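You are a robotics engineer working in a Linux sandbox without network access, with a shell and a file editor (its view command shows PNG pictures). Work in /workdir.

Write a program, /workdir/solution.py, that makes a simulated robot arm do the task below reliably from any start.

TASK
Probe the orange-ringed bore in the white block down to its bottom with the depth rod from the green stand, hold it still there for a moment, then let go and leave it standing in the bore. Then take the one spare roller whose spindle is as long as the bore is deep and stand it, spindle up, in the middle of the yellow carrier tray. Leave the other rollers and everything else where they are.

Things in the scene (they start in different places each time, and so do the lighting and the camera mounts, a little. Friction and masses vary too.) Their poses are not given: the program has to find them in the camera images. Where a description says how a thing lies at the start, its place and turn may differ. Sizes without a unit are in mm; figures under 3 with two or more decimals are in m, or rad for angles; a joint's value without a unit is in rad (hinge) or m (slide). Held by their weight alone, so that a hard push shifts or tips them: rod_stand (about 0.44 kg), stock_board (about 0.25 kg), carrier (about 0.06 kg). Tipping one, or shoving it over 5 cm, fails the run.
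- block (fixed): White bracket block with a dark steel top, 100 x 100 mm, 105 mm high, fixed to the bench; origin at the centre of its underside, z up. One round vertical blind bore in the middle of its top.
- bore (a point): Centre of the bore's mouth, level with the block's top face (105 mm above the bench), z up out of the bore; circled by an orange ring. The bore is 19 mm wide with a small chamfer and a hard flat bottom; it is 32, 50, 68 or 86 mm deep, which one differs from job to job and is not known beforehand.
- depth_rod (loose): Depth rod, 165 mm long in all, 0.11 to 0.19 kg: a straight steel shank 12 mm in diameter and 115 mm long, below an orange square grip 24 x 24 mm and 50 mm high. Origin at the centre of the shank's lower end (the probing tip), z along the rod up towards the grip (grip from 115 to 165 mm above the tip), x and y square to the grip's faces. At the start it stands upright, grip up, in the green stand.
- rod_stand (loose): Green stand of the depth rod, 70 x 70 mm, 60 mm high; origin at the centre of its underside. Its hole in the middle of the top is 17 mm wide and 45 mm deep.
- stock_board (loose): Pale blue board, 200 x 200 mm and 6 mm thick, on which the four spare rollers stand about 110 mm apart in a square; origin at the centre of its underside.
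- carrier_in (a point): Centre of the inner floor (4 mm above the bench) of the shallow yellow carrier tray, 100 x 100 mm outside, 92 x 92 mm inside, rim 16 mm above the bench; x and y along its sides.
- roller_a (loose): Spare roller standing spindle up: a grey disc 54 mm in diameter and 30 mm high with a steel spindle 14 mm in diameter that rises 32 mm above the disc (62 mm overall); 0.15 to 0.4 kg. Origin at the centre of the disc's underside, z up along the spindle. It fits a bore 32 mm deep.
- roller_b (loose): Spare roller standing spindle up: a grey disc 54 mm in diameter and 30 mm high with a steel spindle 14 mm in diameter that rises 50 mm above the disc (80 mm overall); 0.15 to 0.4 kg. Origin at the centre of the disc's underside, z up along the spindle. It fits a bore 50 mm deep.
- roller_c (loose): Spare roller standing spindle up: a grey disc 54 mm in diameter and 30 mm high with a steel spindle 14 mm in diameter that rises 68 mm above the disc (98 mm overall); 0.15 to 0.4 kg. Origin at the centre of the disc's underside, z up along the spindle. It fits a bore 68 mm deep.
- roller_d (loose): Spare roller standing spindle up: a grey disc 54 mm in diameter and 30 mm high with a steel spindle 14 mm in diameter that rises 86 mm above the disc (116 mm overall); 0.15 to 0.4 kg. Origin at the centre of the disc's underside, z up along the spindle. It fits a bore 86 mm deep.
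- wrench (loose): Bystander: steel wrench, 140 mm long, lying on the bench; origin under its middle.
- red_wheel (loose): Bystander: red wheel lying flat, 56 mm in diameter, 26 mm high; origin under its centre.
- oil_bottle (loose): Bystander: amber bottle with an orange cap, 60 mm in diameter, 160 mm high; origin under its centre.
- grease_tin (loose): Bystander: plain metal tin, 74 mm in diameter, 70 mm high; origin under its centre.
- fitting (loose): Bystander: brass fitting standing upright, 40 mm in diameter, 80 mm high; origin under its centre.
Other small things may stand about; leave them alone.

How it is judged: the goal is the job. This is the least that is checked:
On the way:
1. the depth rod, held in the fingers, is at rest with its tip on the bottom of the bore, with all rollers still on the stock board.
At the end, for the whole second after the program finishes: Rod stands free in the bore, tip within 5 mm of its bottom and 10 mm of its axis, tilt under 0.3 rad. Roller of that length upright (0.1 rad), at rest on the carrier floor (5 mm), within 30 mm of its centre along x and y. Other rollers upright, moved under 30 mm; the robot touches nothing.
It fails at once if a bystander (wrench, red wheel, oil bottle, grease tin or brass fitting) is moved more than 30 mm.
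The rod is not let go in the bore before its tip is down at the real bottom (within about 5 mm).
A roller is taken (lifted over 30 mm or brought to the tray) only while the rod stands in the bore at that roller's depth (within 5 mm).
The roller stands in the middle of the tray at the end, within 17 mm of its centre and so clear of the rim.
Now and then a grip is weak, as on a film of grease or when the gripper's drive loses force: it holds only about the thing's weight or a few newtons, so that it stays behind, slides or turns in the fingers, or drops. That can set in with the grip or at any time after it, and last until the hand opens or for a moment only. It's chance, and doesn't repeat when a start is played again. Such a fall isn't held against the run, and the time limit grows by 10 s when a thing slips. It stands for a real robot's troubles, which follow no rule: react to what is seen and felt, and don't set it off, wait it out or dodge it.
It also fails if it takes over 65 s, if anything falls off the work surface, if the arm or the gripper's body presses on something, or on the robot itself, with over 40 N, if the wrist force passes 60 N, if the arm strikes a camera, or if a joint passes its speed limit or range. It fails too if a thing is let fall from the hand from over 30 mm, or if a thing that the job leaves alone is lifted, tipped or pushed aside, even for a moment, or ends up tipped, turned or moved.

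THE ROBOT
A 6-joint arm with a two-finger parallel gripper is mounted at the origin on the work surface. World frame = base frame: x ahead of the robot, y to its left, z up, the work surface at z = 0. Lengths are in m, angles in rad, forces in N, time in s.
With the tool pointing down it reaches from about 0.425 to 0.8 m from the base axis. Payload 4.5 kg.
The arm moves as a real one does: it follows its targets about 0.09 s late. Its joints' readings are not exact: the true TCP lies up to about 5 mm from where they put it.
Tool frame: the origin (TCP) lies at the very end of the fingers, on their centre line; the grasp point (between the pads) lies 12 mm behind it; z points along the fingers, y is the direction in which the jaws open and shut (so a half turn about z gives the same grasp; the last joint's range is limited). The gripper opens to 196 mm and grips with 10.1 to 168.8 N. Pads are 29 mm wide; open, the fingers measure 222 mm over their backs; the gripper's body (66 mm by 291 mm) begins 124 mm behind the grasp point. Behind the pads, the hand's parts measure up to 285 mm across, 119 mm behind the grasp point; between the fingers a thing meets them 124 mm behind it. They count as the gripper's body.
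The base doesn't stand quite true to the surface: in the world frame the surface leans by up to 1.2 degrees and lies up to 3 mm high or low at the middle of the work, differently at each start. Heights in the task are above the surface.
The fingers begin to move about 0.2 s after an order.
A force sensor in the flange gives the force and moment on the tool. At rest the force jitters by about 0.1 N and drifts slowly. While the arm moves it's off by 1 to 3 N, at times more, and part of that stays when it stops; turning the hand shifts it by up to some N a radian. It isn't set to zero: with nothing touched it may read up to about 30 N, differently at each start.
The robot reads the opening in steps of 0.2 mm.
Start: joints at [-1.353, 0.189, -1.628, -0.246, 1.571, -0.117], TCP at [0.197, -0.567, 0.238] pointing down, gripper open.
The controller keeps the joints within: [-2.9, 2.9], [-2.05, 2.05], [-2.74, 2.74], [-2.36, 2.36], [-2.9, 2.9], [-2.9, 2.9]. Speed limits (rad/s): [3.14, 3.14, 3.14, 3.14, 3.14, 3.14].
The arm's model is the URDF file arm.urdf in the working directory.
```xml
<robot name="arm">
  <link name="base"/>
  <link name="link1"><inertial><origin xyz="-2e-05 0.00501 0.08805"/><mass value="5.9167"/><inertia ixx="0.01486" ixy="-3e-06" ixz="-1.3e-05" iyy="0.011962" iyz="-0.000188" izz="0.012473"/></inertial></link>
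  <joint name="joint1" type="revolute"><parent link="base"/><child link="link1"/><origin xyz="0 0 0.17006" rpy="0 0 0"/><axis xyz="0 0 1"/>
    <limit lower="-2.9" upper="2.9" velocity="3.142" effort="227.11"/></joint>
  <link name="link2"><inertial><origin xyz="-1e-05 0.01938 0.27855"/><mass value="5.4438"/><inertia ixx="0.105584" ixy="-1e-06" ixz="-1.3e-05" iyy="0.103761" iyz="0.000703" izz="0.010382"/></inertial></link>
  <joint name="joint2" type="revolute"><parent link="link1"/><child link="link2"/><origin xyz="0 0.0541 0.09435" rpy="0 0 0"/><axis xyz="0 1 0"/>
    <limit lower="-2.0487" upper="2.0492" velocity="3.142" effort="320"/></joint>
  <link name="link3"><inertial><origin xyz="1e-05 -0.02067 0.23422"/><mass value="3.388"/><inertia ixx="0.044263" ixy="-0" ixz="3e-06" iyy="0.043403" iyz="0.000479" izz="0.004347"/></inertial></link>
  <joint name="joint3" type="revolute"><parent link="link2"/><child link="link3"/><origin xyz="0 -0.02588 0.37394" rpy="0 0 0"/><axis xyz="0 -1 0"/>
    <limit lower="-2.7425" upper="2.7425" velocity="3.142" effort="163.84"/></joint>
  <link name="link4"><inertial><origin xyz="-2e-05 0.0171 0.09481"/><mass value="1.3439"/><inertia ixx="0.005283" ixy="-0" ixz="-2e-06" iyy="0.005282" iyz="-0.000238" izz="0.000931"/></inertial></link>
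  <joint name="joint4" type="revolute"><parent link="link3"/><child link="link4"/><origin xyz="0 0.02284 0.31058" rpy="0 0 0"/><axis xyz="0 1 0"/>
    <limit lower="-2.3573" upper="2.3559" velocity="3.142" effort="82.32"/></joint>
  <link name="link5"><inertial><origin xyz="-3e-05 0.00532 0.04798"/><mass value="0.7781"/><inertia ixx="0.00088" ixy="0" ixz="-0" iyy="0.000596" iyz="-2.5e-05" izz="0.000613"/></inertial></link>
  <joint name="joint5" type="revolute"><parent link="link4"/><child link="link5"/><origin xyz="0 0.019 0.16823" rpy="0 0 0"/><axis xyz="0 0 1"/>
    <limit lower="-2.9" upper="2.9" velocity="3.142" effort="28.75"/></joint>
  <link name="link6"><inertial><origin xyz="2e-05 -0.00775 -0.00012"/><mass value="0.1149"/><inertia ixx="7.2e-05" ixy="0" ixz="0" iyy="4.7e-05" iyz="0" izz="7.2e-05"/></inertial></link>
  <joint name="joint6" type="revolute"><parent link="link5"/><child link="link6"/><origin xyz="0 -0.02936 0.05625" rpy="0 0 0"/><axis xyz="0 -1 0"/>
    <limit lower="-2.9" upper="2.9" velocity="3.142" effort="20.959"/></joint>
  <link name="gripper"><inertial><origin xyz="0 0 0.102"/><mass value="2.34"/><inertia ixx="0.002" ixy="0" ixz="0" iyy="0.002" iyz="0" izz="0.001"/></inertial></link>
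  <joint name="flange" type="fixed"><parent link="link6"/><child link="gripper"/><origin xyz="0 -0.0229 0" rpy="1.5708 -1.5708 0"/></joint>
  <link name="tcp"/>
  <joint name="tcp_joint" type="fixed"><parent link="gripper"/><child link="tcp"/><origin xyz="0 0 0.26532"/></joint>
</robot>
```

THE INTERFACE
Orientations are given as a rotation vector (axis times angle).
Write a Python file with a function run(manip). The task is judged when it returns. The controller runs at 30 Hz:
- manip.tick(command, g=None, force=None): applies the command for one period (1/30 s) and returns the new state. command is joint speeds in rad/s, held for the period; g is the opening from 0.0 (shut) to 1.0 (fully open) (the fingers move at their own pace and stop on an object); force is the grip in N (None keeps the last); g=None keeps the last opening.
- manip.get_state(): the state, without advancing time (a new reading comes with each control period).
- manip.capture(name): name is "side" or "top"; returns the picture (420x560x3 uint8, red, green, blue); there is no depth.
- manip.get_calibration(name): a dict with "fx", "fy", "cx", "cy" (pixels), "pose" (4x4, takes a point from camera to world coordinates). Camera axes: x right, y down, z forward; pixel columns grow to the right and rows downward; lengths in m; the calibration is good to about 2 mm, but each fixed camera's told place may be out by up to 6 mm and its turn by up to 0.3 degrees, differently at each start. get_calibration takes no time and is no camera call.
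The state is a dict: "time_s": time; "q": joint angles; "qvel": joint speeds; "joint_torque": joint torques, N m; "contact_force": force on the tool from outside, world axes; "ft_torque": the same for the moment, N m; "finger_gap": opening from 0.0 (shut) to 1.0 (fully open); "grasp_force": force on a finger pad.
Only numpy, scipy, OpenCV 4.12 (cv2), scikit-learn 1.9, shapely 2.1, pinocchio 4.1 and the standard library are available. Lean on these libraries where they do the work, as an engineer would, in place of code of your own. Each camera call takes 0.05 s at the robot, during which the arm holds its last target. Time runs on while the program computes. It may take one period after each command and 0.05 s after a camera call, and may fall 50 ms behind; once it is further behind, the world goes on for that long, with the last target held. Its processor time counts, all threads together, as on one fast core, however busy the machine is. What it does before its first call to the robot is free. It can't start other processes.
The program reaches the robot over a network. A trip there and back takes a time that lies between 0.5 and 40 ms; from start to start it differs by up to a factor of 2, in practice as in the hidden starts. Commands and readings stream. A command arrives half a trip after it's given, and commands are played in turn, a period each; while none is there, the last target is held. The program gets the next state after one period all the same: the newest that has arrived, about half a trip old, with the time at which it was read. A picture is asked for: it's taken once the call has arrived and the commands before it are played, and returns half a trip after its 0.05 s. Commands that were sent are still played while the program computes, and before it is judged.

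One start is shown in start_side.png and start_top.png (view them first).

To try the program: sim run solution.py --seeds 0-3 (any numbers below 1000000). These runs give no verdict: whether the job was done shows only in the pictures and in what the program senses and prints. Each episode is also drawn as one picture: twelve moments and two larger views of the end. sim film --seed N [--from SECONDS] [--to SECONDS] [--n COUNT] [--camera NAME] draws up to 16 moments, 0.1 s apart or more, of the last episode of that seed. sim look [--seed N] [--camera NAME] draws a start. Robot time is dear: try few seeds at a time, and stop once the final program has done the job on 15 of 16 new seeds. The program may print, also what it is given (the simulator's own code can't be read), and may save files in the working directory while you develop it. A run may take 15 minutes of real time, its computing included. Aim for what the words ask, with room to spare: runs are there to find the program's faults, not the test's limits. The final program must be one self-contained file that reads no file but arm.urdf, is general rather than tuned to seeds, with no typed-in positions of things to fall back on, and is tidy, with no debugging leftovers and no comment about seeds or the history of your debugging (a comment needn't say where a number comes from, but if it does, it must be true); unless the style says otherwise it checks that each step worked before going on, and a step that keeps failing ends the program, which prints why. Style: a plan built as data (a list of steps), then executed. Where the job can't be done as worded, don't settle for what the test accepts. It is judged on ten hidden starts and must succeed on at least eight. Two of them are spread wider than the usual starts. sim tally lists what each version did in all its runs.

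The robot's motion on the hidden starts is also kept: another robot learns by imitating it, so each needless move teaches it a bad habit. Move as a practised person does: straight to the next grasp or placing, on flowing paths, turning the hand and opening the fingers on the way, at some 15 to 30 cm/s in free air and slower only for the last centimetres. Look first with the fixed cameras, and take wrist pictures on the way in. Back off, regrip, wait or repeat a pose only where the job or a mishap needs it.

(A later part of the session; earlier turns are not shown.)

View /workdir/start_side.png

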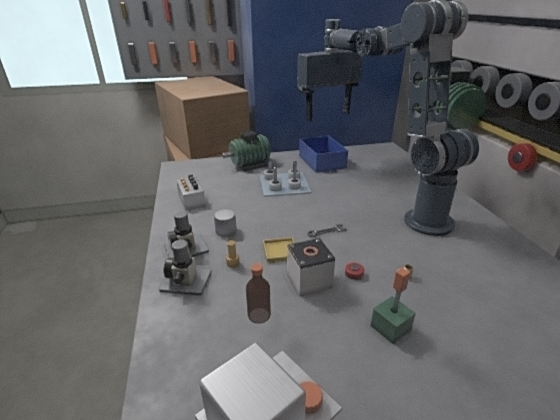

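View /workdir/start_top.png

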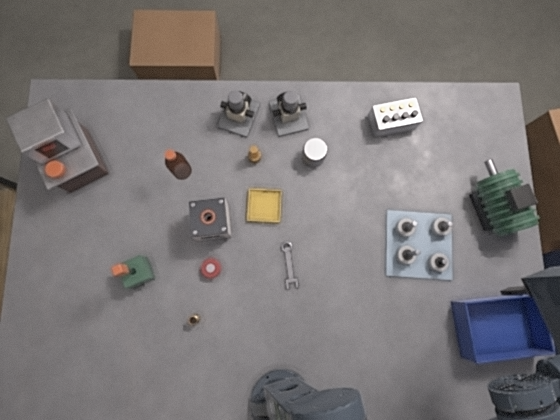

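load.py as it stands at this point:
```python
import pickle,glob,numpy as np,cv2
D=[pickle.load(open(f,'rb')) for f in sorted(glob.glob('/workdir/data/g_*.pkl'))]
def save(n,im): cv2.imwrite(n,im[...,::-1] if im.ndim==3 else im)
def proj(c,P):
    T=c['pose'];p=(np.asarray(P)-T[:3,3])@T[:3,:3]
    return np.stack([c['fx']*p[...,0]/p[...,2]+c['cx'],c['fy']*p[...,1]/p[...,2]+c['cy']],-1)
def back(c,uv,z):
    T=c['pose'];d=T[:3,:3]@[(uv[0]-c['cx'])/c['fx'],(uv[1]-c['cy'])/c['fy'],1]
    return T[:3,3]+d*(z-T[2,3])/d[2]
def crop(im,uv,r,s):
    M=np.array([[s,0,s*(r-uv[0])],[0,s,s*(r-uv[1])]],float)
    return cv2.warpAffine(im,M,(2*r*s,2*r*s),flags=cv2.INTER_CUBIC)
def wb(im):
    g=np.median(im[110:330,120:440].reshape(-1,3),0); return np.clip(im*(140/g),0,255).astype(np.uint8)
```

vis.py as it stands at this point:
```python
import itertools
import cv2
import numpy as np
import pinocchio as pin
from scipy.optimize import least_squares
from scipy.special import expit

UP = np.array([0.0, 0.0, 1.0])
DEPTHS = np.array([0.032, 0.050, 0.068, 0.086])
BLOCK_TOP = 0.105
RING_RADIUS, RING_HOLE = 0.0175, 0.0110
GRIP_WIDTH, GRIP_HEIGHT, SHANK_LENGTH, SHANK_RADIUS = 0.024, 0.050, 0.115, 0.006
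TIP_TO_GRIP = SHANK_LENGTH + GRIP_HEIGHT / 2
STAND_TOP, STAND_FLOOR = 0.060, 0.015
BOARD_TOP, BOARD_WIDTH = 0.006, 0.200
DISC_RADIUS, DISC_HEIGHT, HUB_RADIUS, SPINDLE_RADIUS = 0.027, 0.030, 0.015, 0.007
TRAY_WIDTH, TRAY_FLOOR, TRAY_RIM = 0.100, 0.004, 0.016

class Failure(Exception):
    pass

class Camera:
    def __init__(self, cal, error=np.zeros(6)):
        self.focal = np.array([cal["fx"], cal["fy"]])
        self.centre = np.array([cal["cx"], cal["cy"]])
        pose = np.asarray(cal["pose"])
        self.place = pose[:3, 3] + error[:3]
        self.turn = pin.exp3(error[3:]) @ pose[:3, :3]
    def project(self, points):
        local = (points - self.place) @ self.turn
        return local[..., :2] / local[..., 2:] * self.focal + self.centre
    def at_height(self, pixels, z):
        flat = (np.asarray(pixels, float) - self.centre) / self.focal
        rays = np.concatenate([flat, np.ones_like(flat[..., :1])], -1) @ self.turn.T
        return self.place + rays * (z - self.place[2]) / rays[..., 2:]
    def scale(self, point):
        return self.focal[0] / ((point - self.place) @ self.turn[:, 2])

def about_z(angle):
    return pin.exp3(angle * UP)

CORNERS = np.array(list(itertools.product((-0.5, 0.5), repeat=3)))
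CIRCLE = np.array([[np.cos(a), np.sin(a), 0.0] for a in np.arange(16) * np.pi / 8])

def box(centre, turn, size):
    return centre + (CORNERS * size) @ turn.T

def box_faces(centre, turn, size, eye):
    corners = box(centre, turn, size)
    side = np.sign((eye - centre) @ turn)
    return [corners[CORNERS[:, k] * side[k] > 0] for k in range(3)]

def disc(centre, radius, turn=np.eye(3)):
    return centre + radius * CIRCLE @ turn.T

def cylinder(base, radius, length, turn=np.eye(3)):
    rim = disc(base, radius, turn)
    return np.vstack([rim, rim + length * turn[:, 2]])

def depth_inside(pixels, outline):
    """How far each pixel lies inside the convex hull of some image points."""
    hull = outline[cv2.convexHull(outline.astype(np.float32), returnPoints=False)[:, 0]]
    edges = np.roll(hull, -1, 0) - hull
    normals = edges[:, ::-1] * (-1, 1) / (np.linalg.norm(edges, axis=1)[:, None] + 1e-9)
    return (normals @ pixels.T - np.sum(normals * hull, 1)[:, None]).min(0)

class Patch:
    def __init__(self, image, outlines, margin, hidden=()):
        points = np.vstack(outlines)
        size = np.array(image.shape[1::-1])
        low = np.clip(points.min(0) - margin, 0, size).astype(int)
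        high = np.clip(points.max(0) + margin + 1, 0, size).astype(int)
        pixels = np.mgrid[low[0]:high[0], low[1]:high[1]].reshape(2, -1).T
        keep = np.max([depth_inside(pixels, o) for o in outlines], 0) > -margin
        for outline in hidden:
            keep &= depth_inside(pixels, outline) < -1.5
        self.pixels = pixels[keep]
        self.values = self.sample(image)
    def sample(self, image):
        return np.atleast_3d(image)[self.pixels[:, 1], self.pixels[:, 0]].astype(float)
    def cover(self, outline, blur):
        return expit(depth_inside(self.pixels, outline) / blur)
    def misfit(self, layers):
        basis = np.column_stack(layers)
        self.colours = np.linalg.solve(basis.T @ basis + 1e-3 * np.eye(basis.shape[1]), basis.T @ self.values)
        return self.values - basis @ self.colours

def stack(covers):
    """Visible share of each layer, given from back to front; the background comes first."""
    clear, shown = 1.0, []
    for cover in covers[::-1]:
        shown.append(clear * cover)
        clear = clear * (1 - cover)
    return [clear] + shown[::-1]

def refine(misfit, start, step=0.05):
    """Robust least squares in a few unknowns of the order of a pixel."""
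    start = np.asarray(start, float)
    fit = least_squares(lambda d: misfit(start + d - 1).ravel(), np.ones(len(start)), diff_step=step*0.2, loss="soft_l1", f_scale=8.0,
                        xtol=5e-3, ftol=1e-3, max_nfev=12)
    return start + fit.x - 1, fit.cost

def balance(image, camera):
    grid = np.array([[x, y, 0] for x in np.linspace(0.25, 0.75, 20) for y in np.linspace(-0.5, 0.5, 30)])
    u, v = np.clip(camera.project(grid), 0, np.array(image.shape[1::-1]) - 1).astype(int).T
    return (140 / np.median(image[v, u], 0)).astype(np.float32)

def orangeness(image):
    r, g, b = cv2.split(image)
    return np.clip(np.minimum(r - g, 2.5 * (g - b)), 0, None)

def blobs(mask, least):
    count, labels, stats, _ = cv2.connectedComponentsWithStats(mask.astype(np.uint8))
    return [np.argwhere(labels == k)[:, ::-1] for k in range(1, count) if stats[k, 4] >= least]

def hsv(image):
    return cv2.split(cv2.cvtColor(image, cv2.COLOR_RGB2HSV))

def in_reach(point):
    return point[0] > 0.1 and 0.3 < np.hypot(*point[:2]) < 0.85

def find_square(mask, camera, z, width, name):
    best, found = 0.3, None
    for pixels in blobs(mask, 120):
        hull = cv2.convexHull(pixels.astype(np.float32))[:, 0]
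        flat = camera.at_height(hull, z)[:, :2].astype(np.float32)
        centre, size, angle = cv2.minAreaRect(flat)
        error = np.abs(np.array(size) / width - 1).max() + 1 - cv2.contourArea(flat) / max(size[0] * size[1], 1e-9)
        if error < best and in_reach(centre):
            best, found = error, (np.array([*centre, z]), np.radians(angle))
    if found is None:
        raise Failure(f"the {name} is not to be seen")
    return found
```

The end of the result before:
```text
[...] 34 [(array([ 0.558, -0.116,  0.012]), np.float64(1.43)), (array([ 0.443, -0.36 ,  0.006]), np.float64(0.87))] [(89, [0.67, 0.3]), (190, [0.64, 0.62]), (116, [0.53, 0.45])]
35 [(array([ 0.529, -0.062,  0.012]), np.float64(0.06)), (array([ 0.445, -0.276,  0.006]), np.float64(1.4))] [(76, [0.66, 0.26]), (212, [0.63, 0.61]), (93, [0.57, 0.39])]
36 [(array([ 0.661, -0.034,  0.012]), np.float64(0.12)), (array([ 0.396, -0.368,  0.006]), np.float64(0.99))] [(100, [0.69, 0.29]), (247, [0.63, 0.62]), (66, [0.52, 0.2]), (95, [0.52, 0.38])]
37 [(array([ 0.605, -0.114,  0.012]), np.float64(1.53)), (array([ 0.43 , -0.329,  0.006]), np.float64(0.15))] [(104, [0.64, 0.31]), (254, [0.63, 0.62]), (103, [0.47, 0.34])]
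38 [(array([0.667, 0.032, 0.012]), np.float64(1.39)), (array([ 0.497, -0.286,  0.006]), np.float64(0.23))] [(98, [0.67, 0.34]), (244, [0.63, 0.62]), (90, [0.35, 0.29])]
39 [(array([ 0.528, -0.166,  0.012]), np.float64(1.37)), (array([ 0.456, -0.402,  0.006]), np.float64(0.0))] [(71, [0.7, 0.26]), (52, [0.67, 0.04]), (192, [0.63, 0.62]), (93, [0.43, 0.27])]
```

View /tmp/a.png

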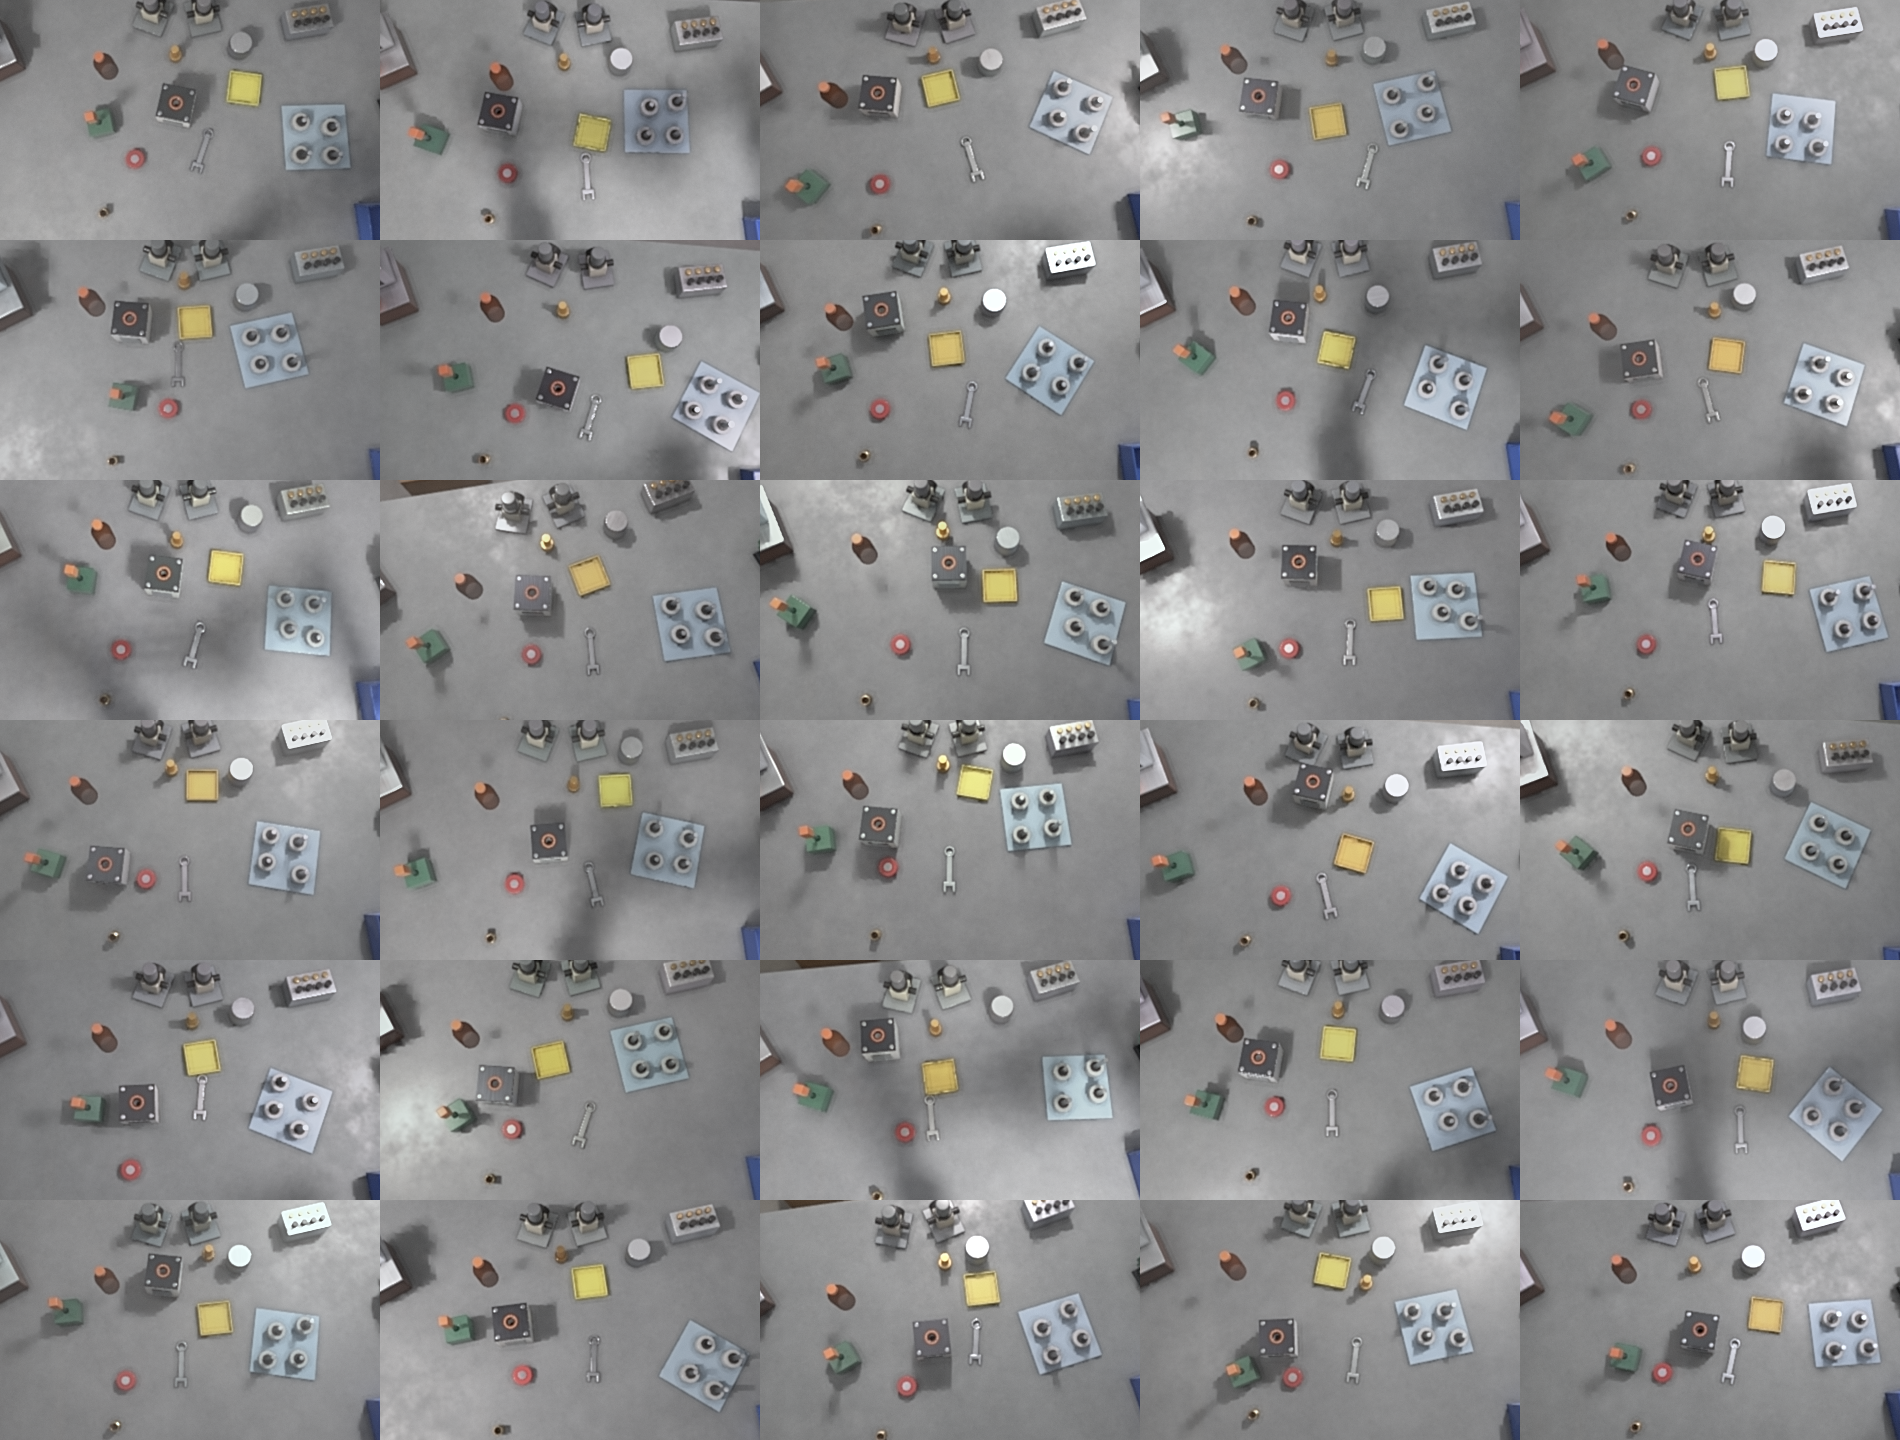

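```bash
cd /workdir; python - <<'E'
s=open('vis.py').read()
s=s.replace('''    return np.clip(np.minimum(r - g, 2.5 * (g - b)), 0, None)''','''    return np.clip(np.minimum(r - b, np.minimum(4 * (g - b), 4 * (r - g))), 0, None)''')
s+='''

def plan_view(image, camera, z, pitch=0.003):
    """The workspace at one height as seen from straight above, and the place of each of its pixels."""
    xs, ys = np.arange(0.2, 0.86, pitch), np.arange(-0.7, 0.7, pitch)
    places = np.stack(np.broadcast_arrays(xs[:, None], ys, z), -1)
    corners = np.array([[0, 0], [0, -1], [-1, 0], [-1, -1]]) % places.shape[:2]
    warp = cv2.getPerspectiveTransform(camera.project(places[tuple(corners.T)]).astype(np.float32),
                                       corners[:, ::-1].astype(np.float32))
    return cv2.warpPerspective(image, warp, places.shape[1::-1], borderMode=cv2.BORDER_REPLICATE), places

def around(view, radius, pitch=0.003):
    """For each pixel of a plan view, the values at 12 points on a circle round it."""
    angles = np.arange(12) * np.pi / 6
    shifts = radius / pitch * np.column_stack([np.cos(angles), np.sin(angles)])
    return np.array([cv2.warpAffine(view, np.column_stack([np.eye(2), s]), view.shape[1::-1],
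                                    borderMode=cv2.BORDER_REPLICATE) for s in shifts])

def peaks(score, count, spacing):
    score, found = score.copy(), []
    for _ in range(count):
        _, value, _, at = cv2.minMaxLoc(score)
        found.append((value, at[::-1]))
        cv2.circle(score, at, spacing, -1e3, -1)
    return found

def grey(image):
    return cv2.cvtColor(image, cv2.COLOR_RGB2GRAY)

def find_ring(image, camera):
    view, places = plan_view(image[..., 0] * 2 - image[..., 2], camera, BLOCK_TOP)
    ring = around(view, (RING_RADIUS + RING_HOLE) / 2)
    score = np.minimum((ring - around(view, 0.024)).min(0), ring.mean(0) - view)
    (value, at), (second,_) = peaks(score, 2, 10)
    return places[at], value, second

def fit_ring(image, camera, centre, hidden=()):
    pixel = camera.project(centre)
    outer, inner, plate = (camera.project(disc(centre, r)) for r in (RING_RADIUS, RING_HOLE, 0.026))
    both = np.dstack([image[..., 0], image[..., 0] - image[..., 2]])
    def layers(shift):
        return stack([patch.cover(outer + shift, 0.4), patch.cover(inner + shift, 0.4)])
    patch = Patch(both, [plate], 2, hidden)
    shifts = list(itertools.product(np.arange(-4.5, 4.6, 1.5), repeat=2))
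    def contrast(s):
        L = layers(s)
        return np.average(patch.values[:, 0], weights=L[1] + 1e-9) - np.average(patch.values[:, 0], weights=patch.cover(plate + s, .4) * (1 - L[1]) + 1e-9)
    shift = np.array(max(shifts, key=contrast))
    patch = Patch(both, [plate + shift], 0.1, hidden)
    shift, cost = refine(lambda s: patch.misfit(layers(s)), shift)
    rest = patch.misfit(layers(shift))
    return pixel + shift, 1 - rest.var(0).sum() / patch.values.var(0).sum()

GRIP_SIZE = np.array([GRIP_WIDTH, GRIP_WIDTH, GRIP_HEIGHT])
GRIP_START = STAND_FLOOR + TIP_TO_GRIP

def greenness(image):
    r, g, b = cv2.split(image)
    return g - np.maximum(r, b)

def find_grip(images, cameras):
    found = []
    for pixels in blobs(orangeness(images["top"]) > 45, 25):
        centre = cameras["top"].at_height(pixels.mean(0), GRIP_START)
        if not in_reach(centre) or len(pixels) > 260:
            continue
        stand = cylinder(centre * (1, 1, 0), 0.035, STAND_TOP)
        green = 0
        for name, camera in cameras.items():
            patch = Patch(images[name], [camera.project(stand)], 0.1)
            green += np.mean(greenness(patch.values[None].astype(np.float32)) > 6) if len(patch.pixels) else 0
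        found.append((round(green,2), tuple(centre.round(4))))
    return sorted(found)[::-1]

def fit_grip(images, cameras, centre, turn):
    """Pixel of the grip's centre in each picture, and its turn about its own axis."""
    patches, starts = {}, []
    for name, camera in cameras.items():
        outline = camera.project(cylinder(centre - turn[:, 2] * GRIP_HEIGHT / 2, 0.015, GRIP_HEIGHT, turn))
        orange = orangeness(images[name])
        patch = Patch(orange, [outline], 7)
        shifts = list(itertools.product(np.arange(-6, 6.1, 2), repeat=2))
        shift = max(shifts, key=lambda s: patch.cover(outline + s, 0.8) @ np.minimum(patch.values[:, 0], 90))
        starts += shift
        patches[name] = Patch(orange, [outline + shift], 3.5)
    def misfit(x):
        rest = []
        for k, (name, camera) in enumerate(cameras.items()):
            spun = turn @ about_z(x[-1] / 10)
            shift = x[2 * k:2 * k + 2]
            patch = patches[name]
            whole = patch.cover(camera.project(box(centre, spun, GRIP_SIZE)) + shift, 0.55)
            faces = np.array([patch.cover(camera.project(f) + shift, 0.55) for f in box_faces(centre, spun, GRIP_SIZE, camera.place)])
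            rest.append(patch.misfit([1 - whole, *(faces * whole / (faces.sum(0) + 1e-9))]))
        return np.vstack(rest)
    x, _ = refine(misfit, [*starts, 0])
    x[-1] = min(np.arange(0, 15.7, 1.57), key=lambda a: np.sum(misfit([*x[:-1], a]) ** 2))
    x, cost = refine(misfit, x)
    q = 1 - np.sum(misfit(x) ** 2) / sum(p.values.var() * len(p.values) for p in patches.values())
    return {n: c.project(centre) + x[2 * k:2 * k + 2] for k, (n, c) in enumerate(cameras.items())}, x[-1] / 10, q

def find_rollers(image, camera):
    view, places = plan_view(grey(image), camera, BOARD_TOP + DISC_HEIGHT)
    view = np.log(view + 10)
    rim = np.sort(around(view, 0.021), 0)[4]
    hub = np.sort(around(view, 0.009), 0)[7]
    blue, _ = plan_view(image[..., 2] - image[..., 0], camera, BOARD_TOP + DISC_HEIGHT)
    board = around(blue, 0.038).mean(0) - around(blue, 0.020).mean(0)
    score = np.minimum(rim - hub, board / 10)
    return [(round(v,2), places[at][:2].round(3).tolist()) for v, at in peaks(score, 6, 18)]
'''
open('vis.py','w').write(s)
E
cat > t2.py <<'E'
from load import D,crop,save
from vis import *
import time
np.set_printoptions(precision=2,suppress=True,linewidth=200)
for i,d in enumerate(D):
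    cams={n:Camera(d[n+'_cal']) for n in('top','side')};ims={}
    for n in cams: im=np.mean(d[n],0).astype(np.float32);ims[n]=im*balance(im,cams[n])
    t=time.process_time()
    P,v,v2=find_ring(ims['top'],cams['top'])
    u,q=fit_ring(ims['top'],cams['top'],P);P=cams['top'].at_height(u,.105)
    u2,q2=fit_ring(ims['side'],cams['side'],P)
    t1=time.process_time()
    G=find_grip(ims,cams);C=np.array(G[0][1])
    px,yaw,qg=fit_grip(ims,cams,C,np.eye(3));C=cams['top'].at_height(px['top'],.155)
    t2=time.process_time()
    try: sy=find_square(greenness(ims['top'])>8,cams['top'],.04,.085,'s')[1]
    except Failure: sy=np.nan
    R=find_rollers(ims['top'],cams['top'])
    print(i,'ring %d %d q %.2f %.2f'%(v,v2,q,q2),u2-cams['side'].project(P),'grip',[float(g[0]) for g in G[:2]],'%.2f'%qg,px['side']-cams['side'].project(C),'yaw %.0f st %.0f'%(np.degrees(yaw)%90,np.degrees(sy)%90),[r[0] for r in R],'%.2f %.2f %.2f'%(t1-t,t2-t1,time.process_time()-t2))
E
OMP_NUM_THREADS=1 python t2.py
```

```text
0 ring 49 13 q 0.62 0.74 [-2.3  -1.43] grip [1.71, 0.07] 0.94 [-3.01 -1.37] yaw 89 st 88 [0.92, 0.9, 0.89, 0.79, 0.65, 0.52] 0.07 0.08 0.07
1 ring 98 7 q 0.58 0.67 [ 2.81 -2.  ] grip [1.51, 0.0] 0.92 [ 2.27 -2.9 ] yaw 9 st nan [1.06, 0.9, 0.87, 0.86, 0.51, 0.5] 0.05 0.07 0.06
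2 ring 101 9 q 0.57 0.67 [-0.03  1.61] grip [1.69, 0.0] 0.95 [-0.4   0.94] yaw 74 st 71 [1.05, 1.02, 0.93, 0.89, 0.63, 0.4] 0.05 0.07 0.06
3 ring 72 15 q 0.61 0.58 [1.11 0.2 ] grip [1.7, 0.0] 0.94 [1.11 2.01] yaw 43 st nan [1.11, 1.04, 0.91, 0.89, 0.66, 0.38] 0.05 0.09 0.06
4 ring 54 13 q 0.56 0.64 [-0.23 -0.69] grip [1.77, 0.0] 0.94 [-0.14 -1.88] yaw 80 st 66 [1.07, 1.0, 0.96, 0.94, 0.56, 0.52] 0.05 0.07 0.06
5 ring 38 12 q 0.49 0.71 [-1.57  0.82] grip [1.45, 0.0] 0.93 [-1.14  0.4 ] yaw 29 st nan [0.98, 0.95, 0.88, 0.82, 0.58, 0.41] 0.05 0.08 0.06
6 ring 82 5 q 0.51 0.70 [ 0.17 -0.45] grip [1.67, 0.0] 0.93 [-0.93  0.27] yaw 89 st 89 [0.75, 0.72, 0.69, 0.67, 0.63, 0.51] 0.05 0.07 0.06
7 ring 76 7 q 0.52 0.87 [ 1.6 -1.6] grip [0.76, 0.0] 0.94 [ 1.47 -1.8 ] yaw 51 st nan [0.9, 0.88, 0.88, 0.69, 0.56, 0.56] 0.05 0.09 0.06
8 ring 28 18 q 0.71 0.67 [-0.89 -1.45] grip [1.63, 0.0] 0.94 [-1.32 -1.22] yaw 82 st nan [0.99, 0.98, 0.97, 0.95, 0.53, 0.45] 0.05 0.07 0.06
9 ring 86 6 q 0.72 0.64 [1.11 1.98] grip [1.52, 0.0] 0.92 [1.34 3.24] yaw 14 st nan [0.99, 0.99, 0.95, 0.92, 0.6, 0.58] 0.05 0.08 0.07
10 ring 63 16 q 0.58 0.73 [0.71 0.92] grip [1.43, 0.0] 0.94 [1.28 0.13] yaw 9 st nan [0.87, 0.86, 0.85, 0.85, 0.62, 0.45] 0.05 0.06 0.06
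11 ring 51 19 q 0.67 0.71 [-4.6   0.85] grip [0.81, 0.0] 0.93 [-6.71  2.62] yaw 79 st nan [0.96, 0.91, 0.88, 0.82, 0.49, 0.39] 0.05 0.06 0.07
12 ring 62 18 q 0.54 0.90 [-0.56 -0.87] grip [1.71, 0.0] 0.88 [0.06 0.44] yaw 55 st nan [0.79, 0.73, 0.72, 0.7, 0.67, 0.44] 0.05 0.09 0.07
13 ring 37 11 q 0.81 0.63 [ 2.18 -2.62] grip [1.42, 0.0] 0.91 [ 2.43 -4.18] yaw 5 st nan [0.86, 0.84, 0.81, 0.77, 0.57, 0.51] 0.06 0.08 0.06
14 ring 44 30 q 0.61 0.77 [ 1.11 -0.42] grip [1.58, 0.0] 0.93 [ 1.49 -0.13] yaw 38 st nan [0.66, 0.6, 0.6, 0.52, 0.45, 0.35] 0.06 0.11 0.07
15 ring 67 19 q 0.57 0.63 [-2.1 -4.5] grip [1.47, 0.0] 0.96 [-3.09 -3.68] yaw 83 st nan [0.88, 0.86, 0.83, 0.83, 0.48, 0.47] 0.05 0.07 0.07
16 ring 45 21 q 0.62 0.87 [-2.71 -0.84] grip [1.55, 0.0] 0.92 [-2.12  0.45] yaw 31 st nan [0.79, 0.77, 0.74, 0.66, 0.65, 0.62] 0.05 0.10 0.07
17 ring 45 31 q 0.64 0.71 [-2.29 -1.18] grip [1.5, 0.0] 0.92 [-3.4   0.35] yaw 27 st nan [1.02, 0.9, 0.9, 0.85, 0.61, 0.33] 0.06 0.10 0.08
18 ring 65 12 q 0.49 0.71 [0.9  0.21] grip [1.83, 0.0] 0.93 [1.67 0.71] yaw 51 st 56 [1.02, 0.98, 0.91, 0.89, 0.54, 0.48] 0.07 0.12 0.08
19 ring 46 10 q 0.60 0.92 [-1.64 -1.95] grip [1.55, 0.0] 0.88 [ 0.03 -1.82] yaw 31 st nan [0.86, 0.79, 0.79, 0.54, 0.49, 0.48] 0.07 0.14 0.08
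20 ring 70 20 q 0.56 0.78 [-1.38  0.15] grip [1.62, 0.0] 0.94 [-2.58  1.69] yaw 85 st 83 [0.66, 0.62, 0.59, 0.59, 0.58, 0.47] 0.07 0.11 0.08
21 ring 44 29 q 0.73 0.74 [ 2.97 -0.67] grip [1.66, 0.01] 0.91 [ 3.03 -1.  ] yaw 33 st 26 [1.04, 1.03, 0.96, 0.96, 0.53, 0.41] 0.07 0.13 0.08
22 ring 49 21 q 0.77 0.73 [0.16 0.53] grip [1.83, 0.0] 0.93 [0.45 0.95] yaw 63 st 63 [1.06, 0.98, 0.95, 0.87, 0.72, 0.56] 0.07 0.11 0.08
23 ring 97 15 q 0.62 0.68 [-2.87 -3.92] grip [1.51, 0.0] 0.94 [-3.76 -3.32] yaw 38 st nan [0.96, 0.89, 0.89, 0.82, 0.62, 0.39] 0.07 0.12 0.08
24 ring 52 50 q 0.77 0.73 [ 0.33 -0.49] grip [1.71, 0.0] 0.92 [0.61 0.74] yaw 6 st nan [1.0, 0.98, 0.92, 0.85, 0.68, 0.46] 0.07 0.10 0.08
25 ring 38 22 q 0.69 0.64 [0.04 0.62] grip [1.78, 0.0] 0.92 [-0.65  2.61] yaw 79 st 72 [0.78, 0.74, 0.72, 0.67, 0.47, 0.29] 0.07 0.11 0.08
26 ring 90 12 q 0.60 0.77 [-3.28  1.6 ] grip [1.61, 0.0] 0.91 [-3.17  3.78] yaw 29 st 20 [0.88, 0.8, 0.79, 0.75, 0.64, 0.59] 0.06 0.12 0.07
27 ring 41 28 q 0.60 0.66 [ 4.08 -0.82] grip [1.78, 0.0] 0.94 [ 4.5  -2.02] yaw 18 st 6 [1.01, 0.97, 0.92, 0.92, 0.65, 0.54] 0.07 0.11 0.08
28 ring 57 36 q 0.66 0.80 [-0.04 -1.98] grip [1.71, 0.0] 0.93 [-2.21 -1.02] yaw 27 st 24 [1.02, 0.96, 0.94, 0.93, 0.56, 0.36] 0.07 0.08 0.07
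29 ring 49 19 q 0.69 0.62 [0.49 1.18] grip [1.75, 0.0] 0.93 [-0.2   4.77] yaw 61 st 58 [1.05, 0.95, 0.95, 0.88, 0.68, 0.43] 0.07 0.10 0.07
30 ring 70 13 q 0.64 0.83 [-3.59  0.57] grip [1.54, 0.0] 0.94 [-4.76  2.07] yaw 85 st nan [1.05, 0.95, 0.87, 0.79, 0.6, 0.56] 0.06 0.07 0.07
31 ring 39 11 q 0.73 0.64 [-1.66 -2.66] grip [1.59, 0.0] 0.93 [-1.85 -2.32] yaw 38 st nan [1.06, 1.02, 0.95, 0.93, 0.6, 0.53] 0.06 0.10 0.07
32 ring 58 24 q 0.46 0.73 [ 5.16 -4.18] grip [1.59, 0.0] 0.93 [ 4.48 -4.57] yaw 73 st 68 [1.05, 0.98, 0.97, 0.95, 0.43, 0.4] 0.06 0.07 0.07
33 ring 68 10 q 0.59 0.66 [0.81 1.37] grip [1.36, 0.0] 0.93 [0.33 1.47] yaw 72 st 77 [0.9, 0.85, 0.82, 0.77, 0.69, 0.61] 0.06 0.08 0.08
34 ring 61 16 q 0.48 0.73 [1.36 0.08] grip [1.66, 0.0] 0.93 [ 0.24 -1.07] yaw 74 st nan [0.78, 0.77, 0.74, 0.65, 0.42, 0.39] 0.06 0.09 0.07
35 ring 60 7 q 0.69 0.75 [0.71 1.39] grip [1.34, 0.0] 0.94 [0.97 2.33] yaw 0 st nan [0.83, 0.8, 0.69, 0.63, 0.44, 0.32] 0.06 0.07 0.07
36 ring 78 12 q 0.64 0.63 [0.17 0.58] grip [1.66, 0.0] 0.93 [-0.58  2.65] yaw 8 st 10 [1.12, 1.02, 0.96, 0.85, 0.58, 0.55] 0.05 0.07 0.07
37 ring 48 40 q 0.35 0.18 [ 0.45 -0.55] grip [1.54, 0.0] 0.94 [ 1.05 -1.87] yaw 27 st nan [0.93, 0.84, 0.82, 0.8, 0.64, 0.64] 0.05 0.08 0.07
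38 ring 64 29 q 0.70 0.72 [1.52 1.08] grip [1.63, 0.0] 0.93 [2.13 2.25] yaw 28 st nan [0.84, 0.76, 0.74, 0.67, 0.49, 0.42] 0.06 0.12 0.07
39 ring 41 27 q 0.76 0.78 [-1.09 -0.77] grip [1.38, 0.0] 0.94 [-1.78 -1.49] yaw 81 st nan [0.79, 0.78, 0.68, 0.61, 0.58, 0.52] 0.05 0.06 0.07
```

```bash
cd /workdir; cat > t3.py <<'E'
from load import D,crop,save
from vis import *
T=[];S=[]
for i,d in enumerate(D):
    cams={n:Camera(d[n+'_cal']) for n in('top','side')};ims={}
    for n in cams: im=np.mean(d[n],0).astype(np.float32);ims[n]=im*balance(im,cams[n])
    P,v,v2=find_ring(ims['top'],cams['top'])
    u,q=fit_ring(ims['top'],cams['top'],P);P=cams['top'].at_height(u,.105)
    u2,q2=fit_ring(ims['side'],cams['side'],P)
    for L,n,uu in((T,'top',u),(S,'side',u2)):
        c=np.clip(crop(ims[n],uu,22,5),0,255).astype(np.uint8);cv2.circle(c,(110,110),1,(0,255,0),-1);L.append(c)
save('/tmp/a.png',np.vstack([np.hstack(T[i:i+8]) for i in range(0,40,8)]))
save('/tmp/b.png',np.vstack([np.hstack(S[i:i+8]) for i in range(0,40,8)]))
E
python t3.py
```

View /tmp/a.png

View /tmp/b.png

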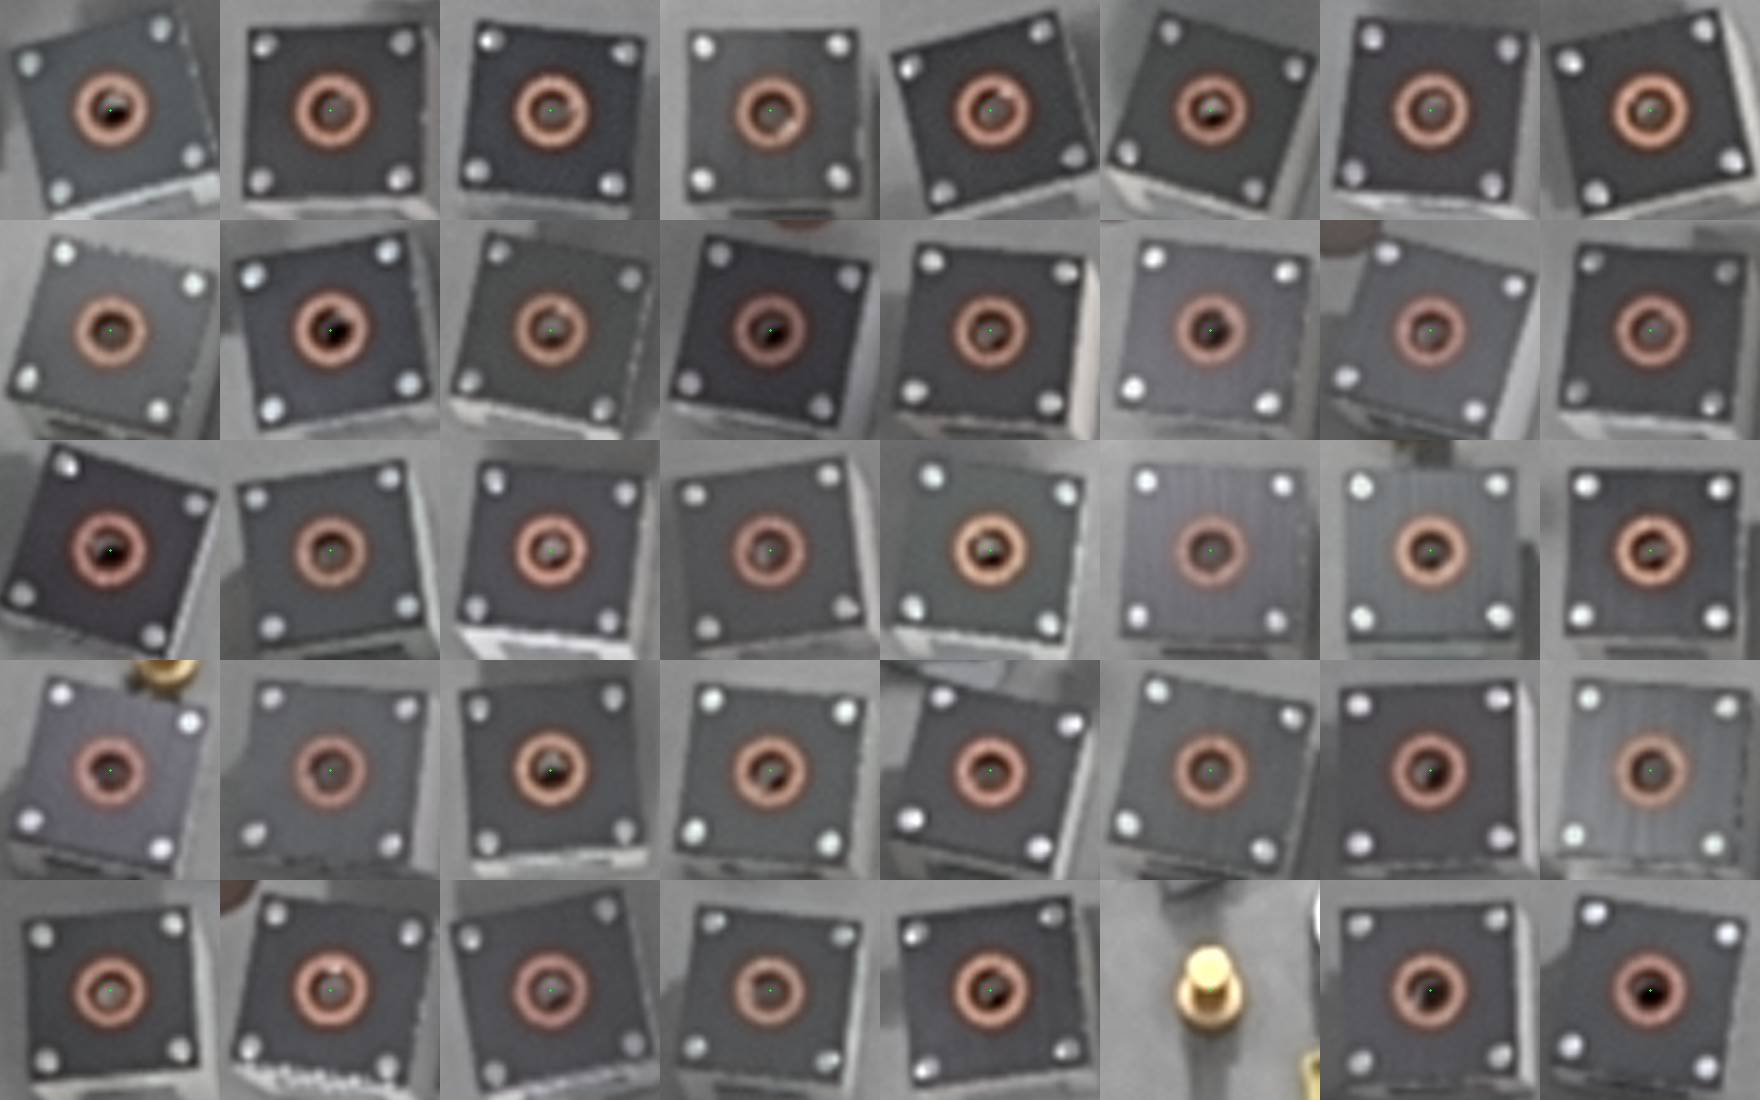

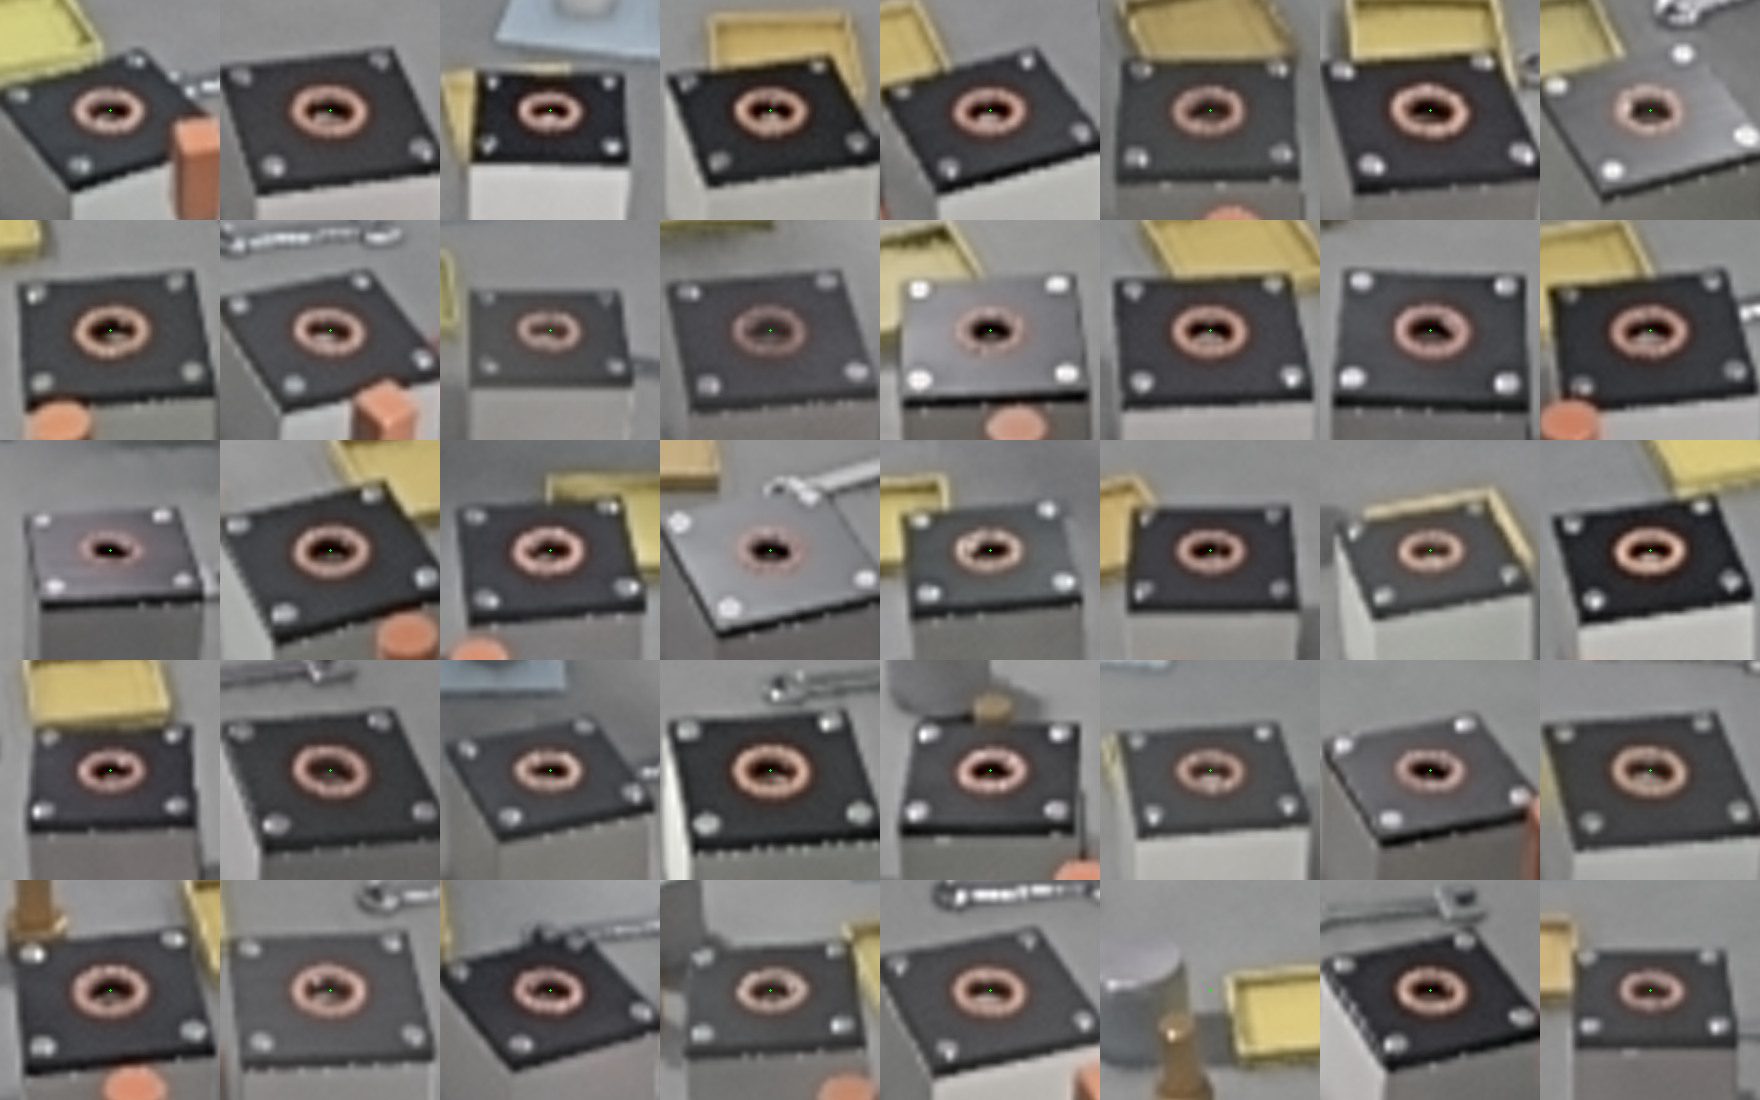

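```bash
cd /workdir; cat > t4.py <<'E'
from load import D,crop,save
from vis import *
np.set_printoptions(precision=2,suppress=True,linewidth=200)
A=[];B=[];C=[]
for i,d in enumerate(D[:20]):
    cams={n:Camera(d[n+'_cal']) for n in('top','side')};ims={}
    for n in cams: im=np.mean(d[n],0).astype(np.float32);ims[n]=im*balance(im,cams[n])
    cam=cams['top'];P,v,v2=find_ring(ims['top'],cam)
    u,q=fit_ring(ims['top'],cam,P);P=cam.at_height(u,.105)
    pt=Patch(ims['top'],[cam.project(disc(P,.03))],.1)
    f=lambda x:pt.misfit(stack([pt.cover(cam.project(disc(P,r/400))+x[:2],x[4]/5) for r in x[2:4]]))
    x,c=refine(f,[0,0,8,5,2]);A.append([x[2]*2.5,x[3]*2.5,x[4]/5,1-f(x).var(0).sum()/pt.values.var(0).sum()])
    C.append(pt.colours.ravel())
    for v,p in find_rollers(ims['top'],cam)[:2]:
        P=np.array([*p,.036]);pt=Patch(ims['top'],[cam.project(disc(P,.035))],.1,[cam.project(cylinder(P,.005,.086))])
        f=lambda x:pt.misfit(stack([pt.cover(cam.project(s)+x[:2],x[4]/5) for s in (cylinder(P-[0,0,.03],x[2]/400,.03),disc(P,x[2]/400),disc(P+[0,0,x[5]/400],x[3]/400))]))
        x,c=refine(f,[0,0,10.8,6,2,0]);B.append([x[2]*2.5,x[3]*2.5,x[4]/5,x[5]*2.5,1-f(x).var(0).sum()/pt.values.var(0).sum()])
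print(np.median(A,0),np.std(A,0),np.median(B,0),np.std(B,0),np.median(C,0))
E
OMP_NUM_THREADS=1 python t4.py
```

```text
[19.98 13.43  0.33  0.89] [0.15 0.4  0.03 0.04] [25.83 15.9   0.54  6.4   0.84] [ 1.78  1.17  0.29 10.56  0.07] [ 78.91  69.04  68.69 180.9  143.3  129.27  92.76  69.98  61.36]
```

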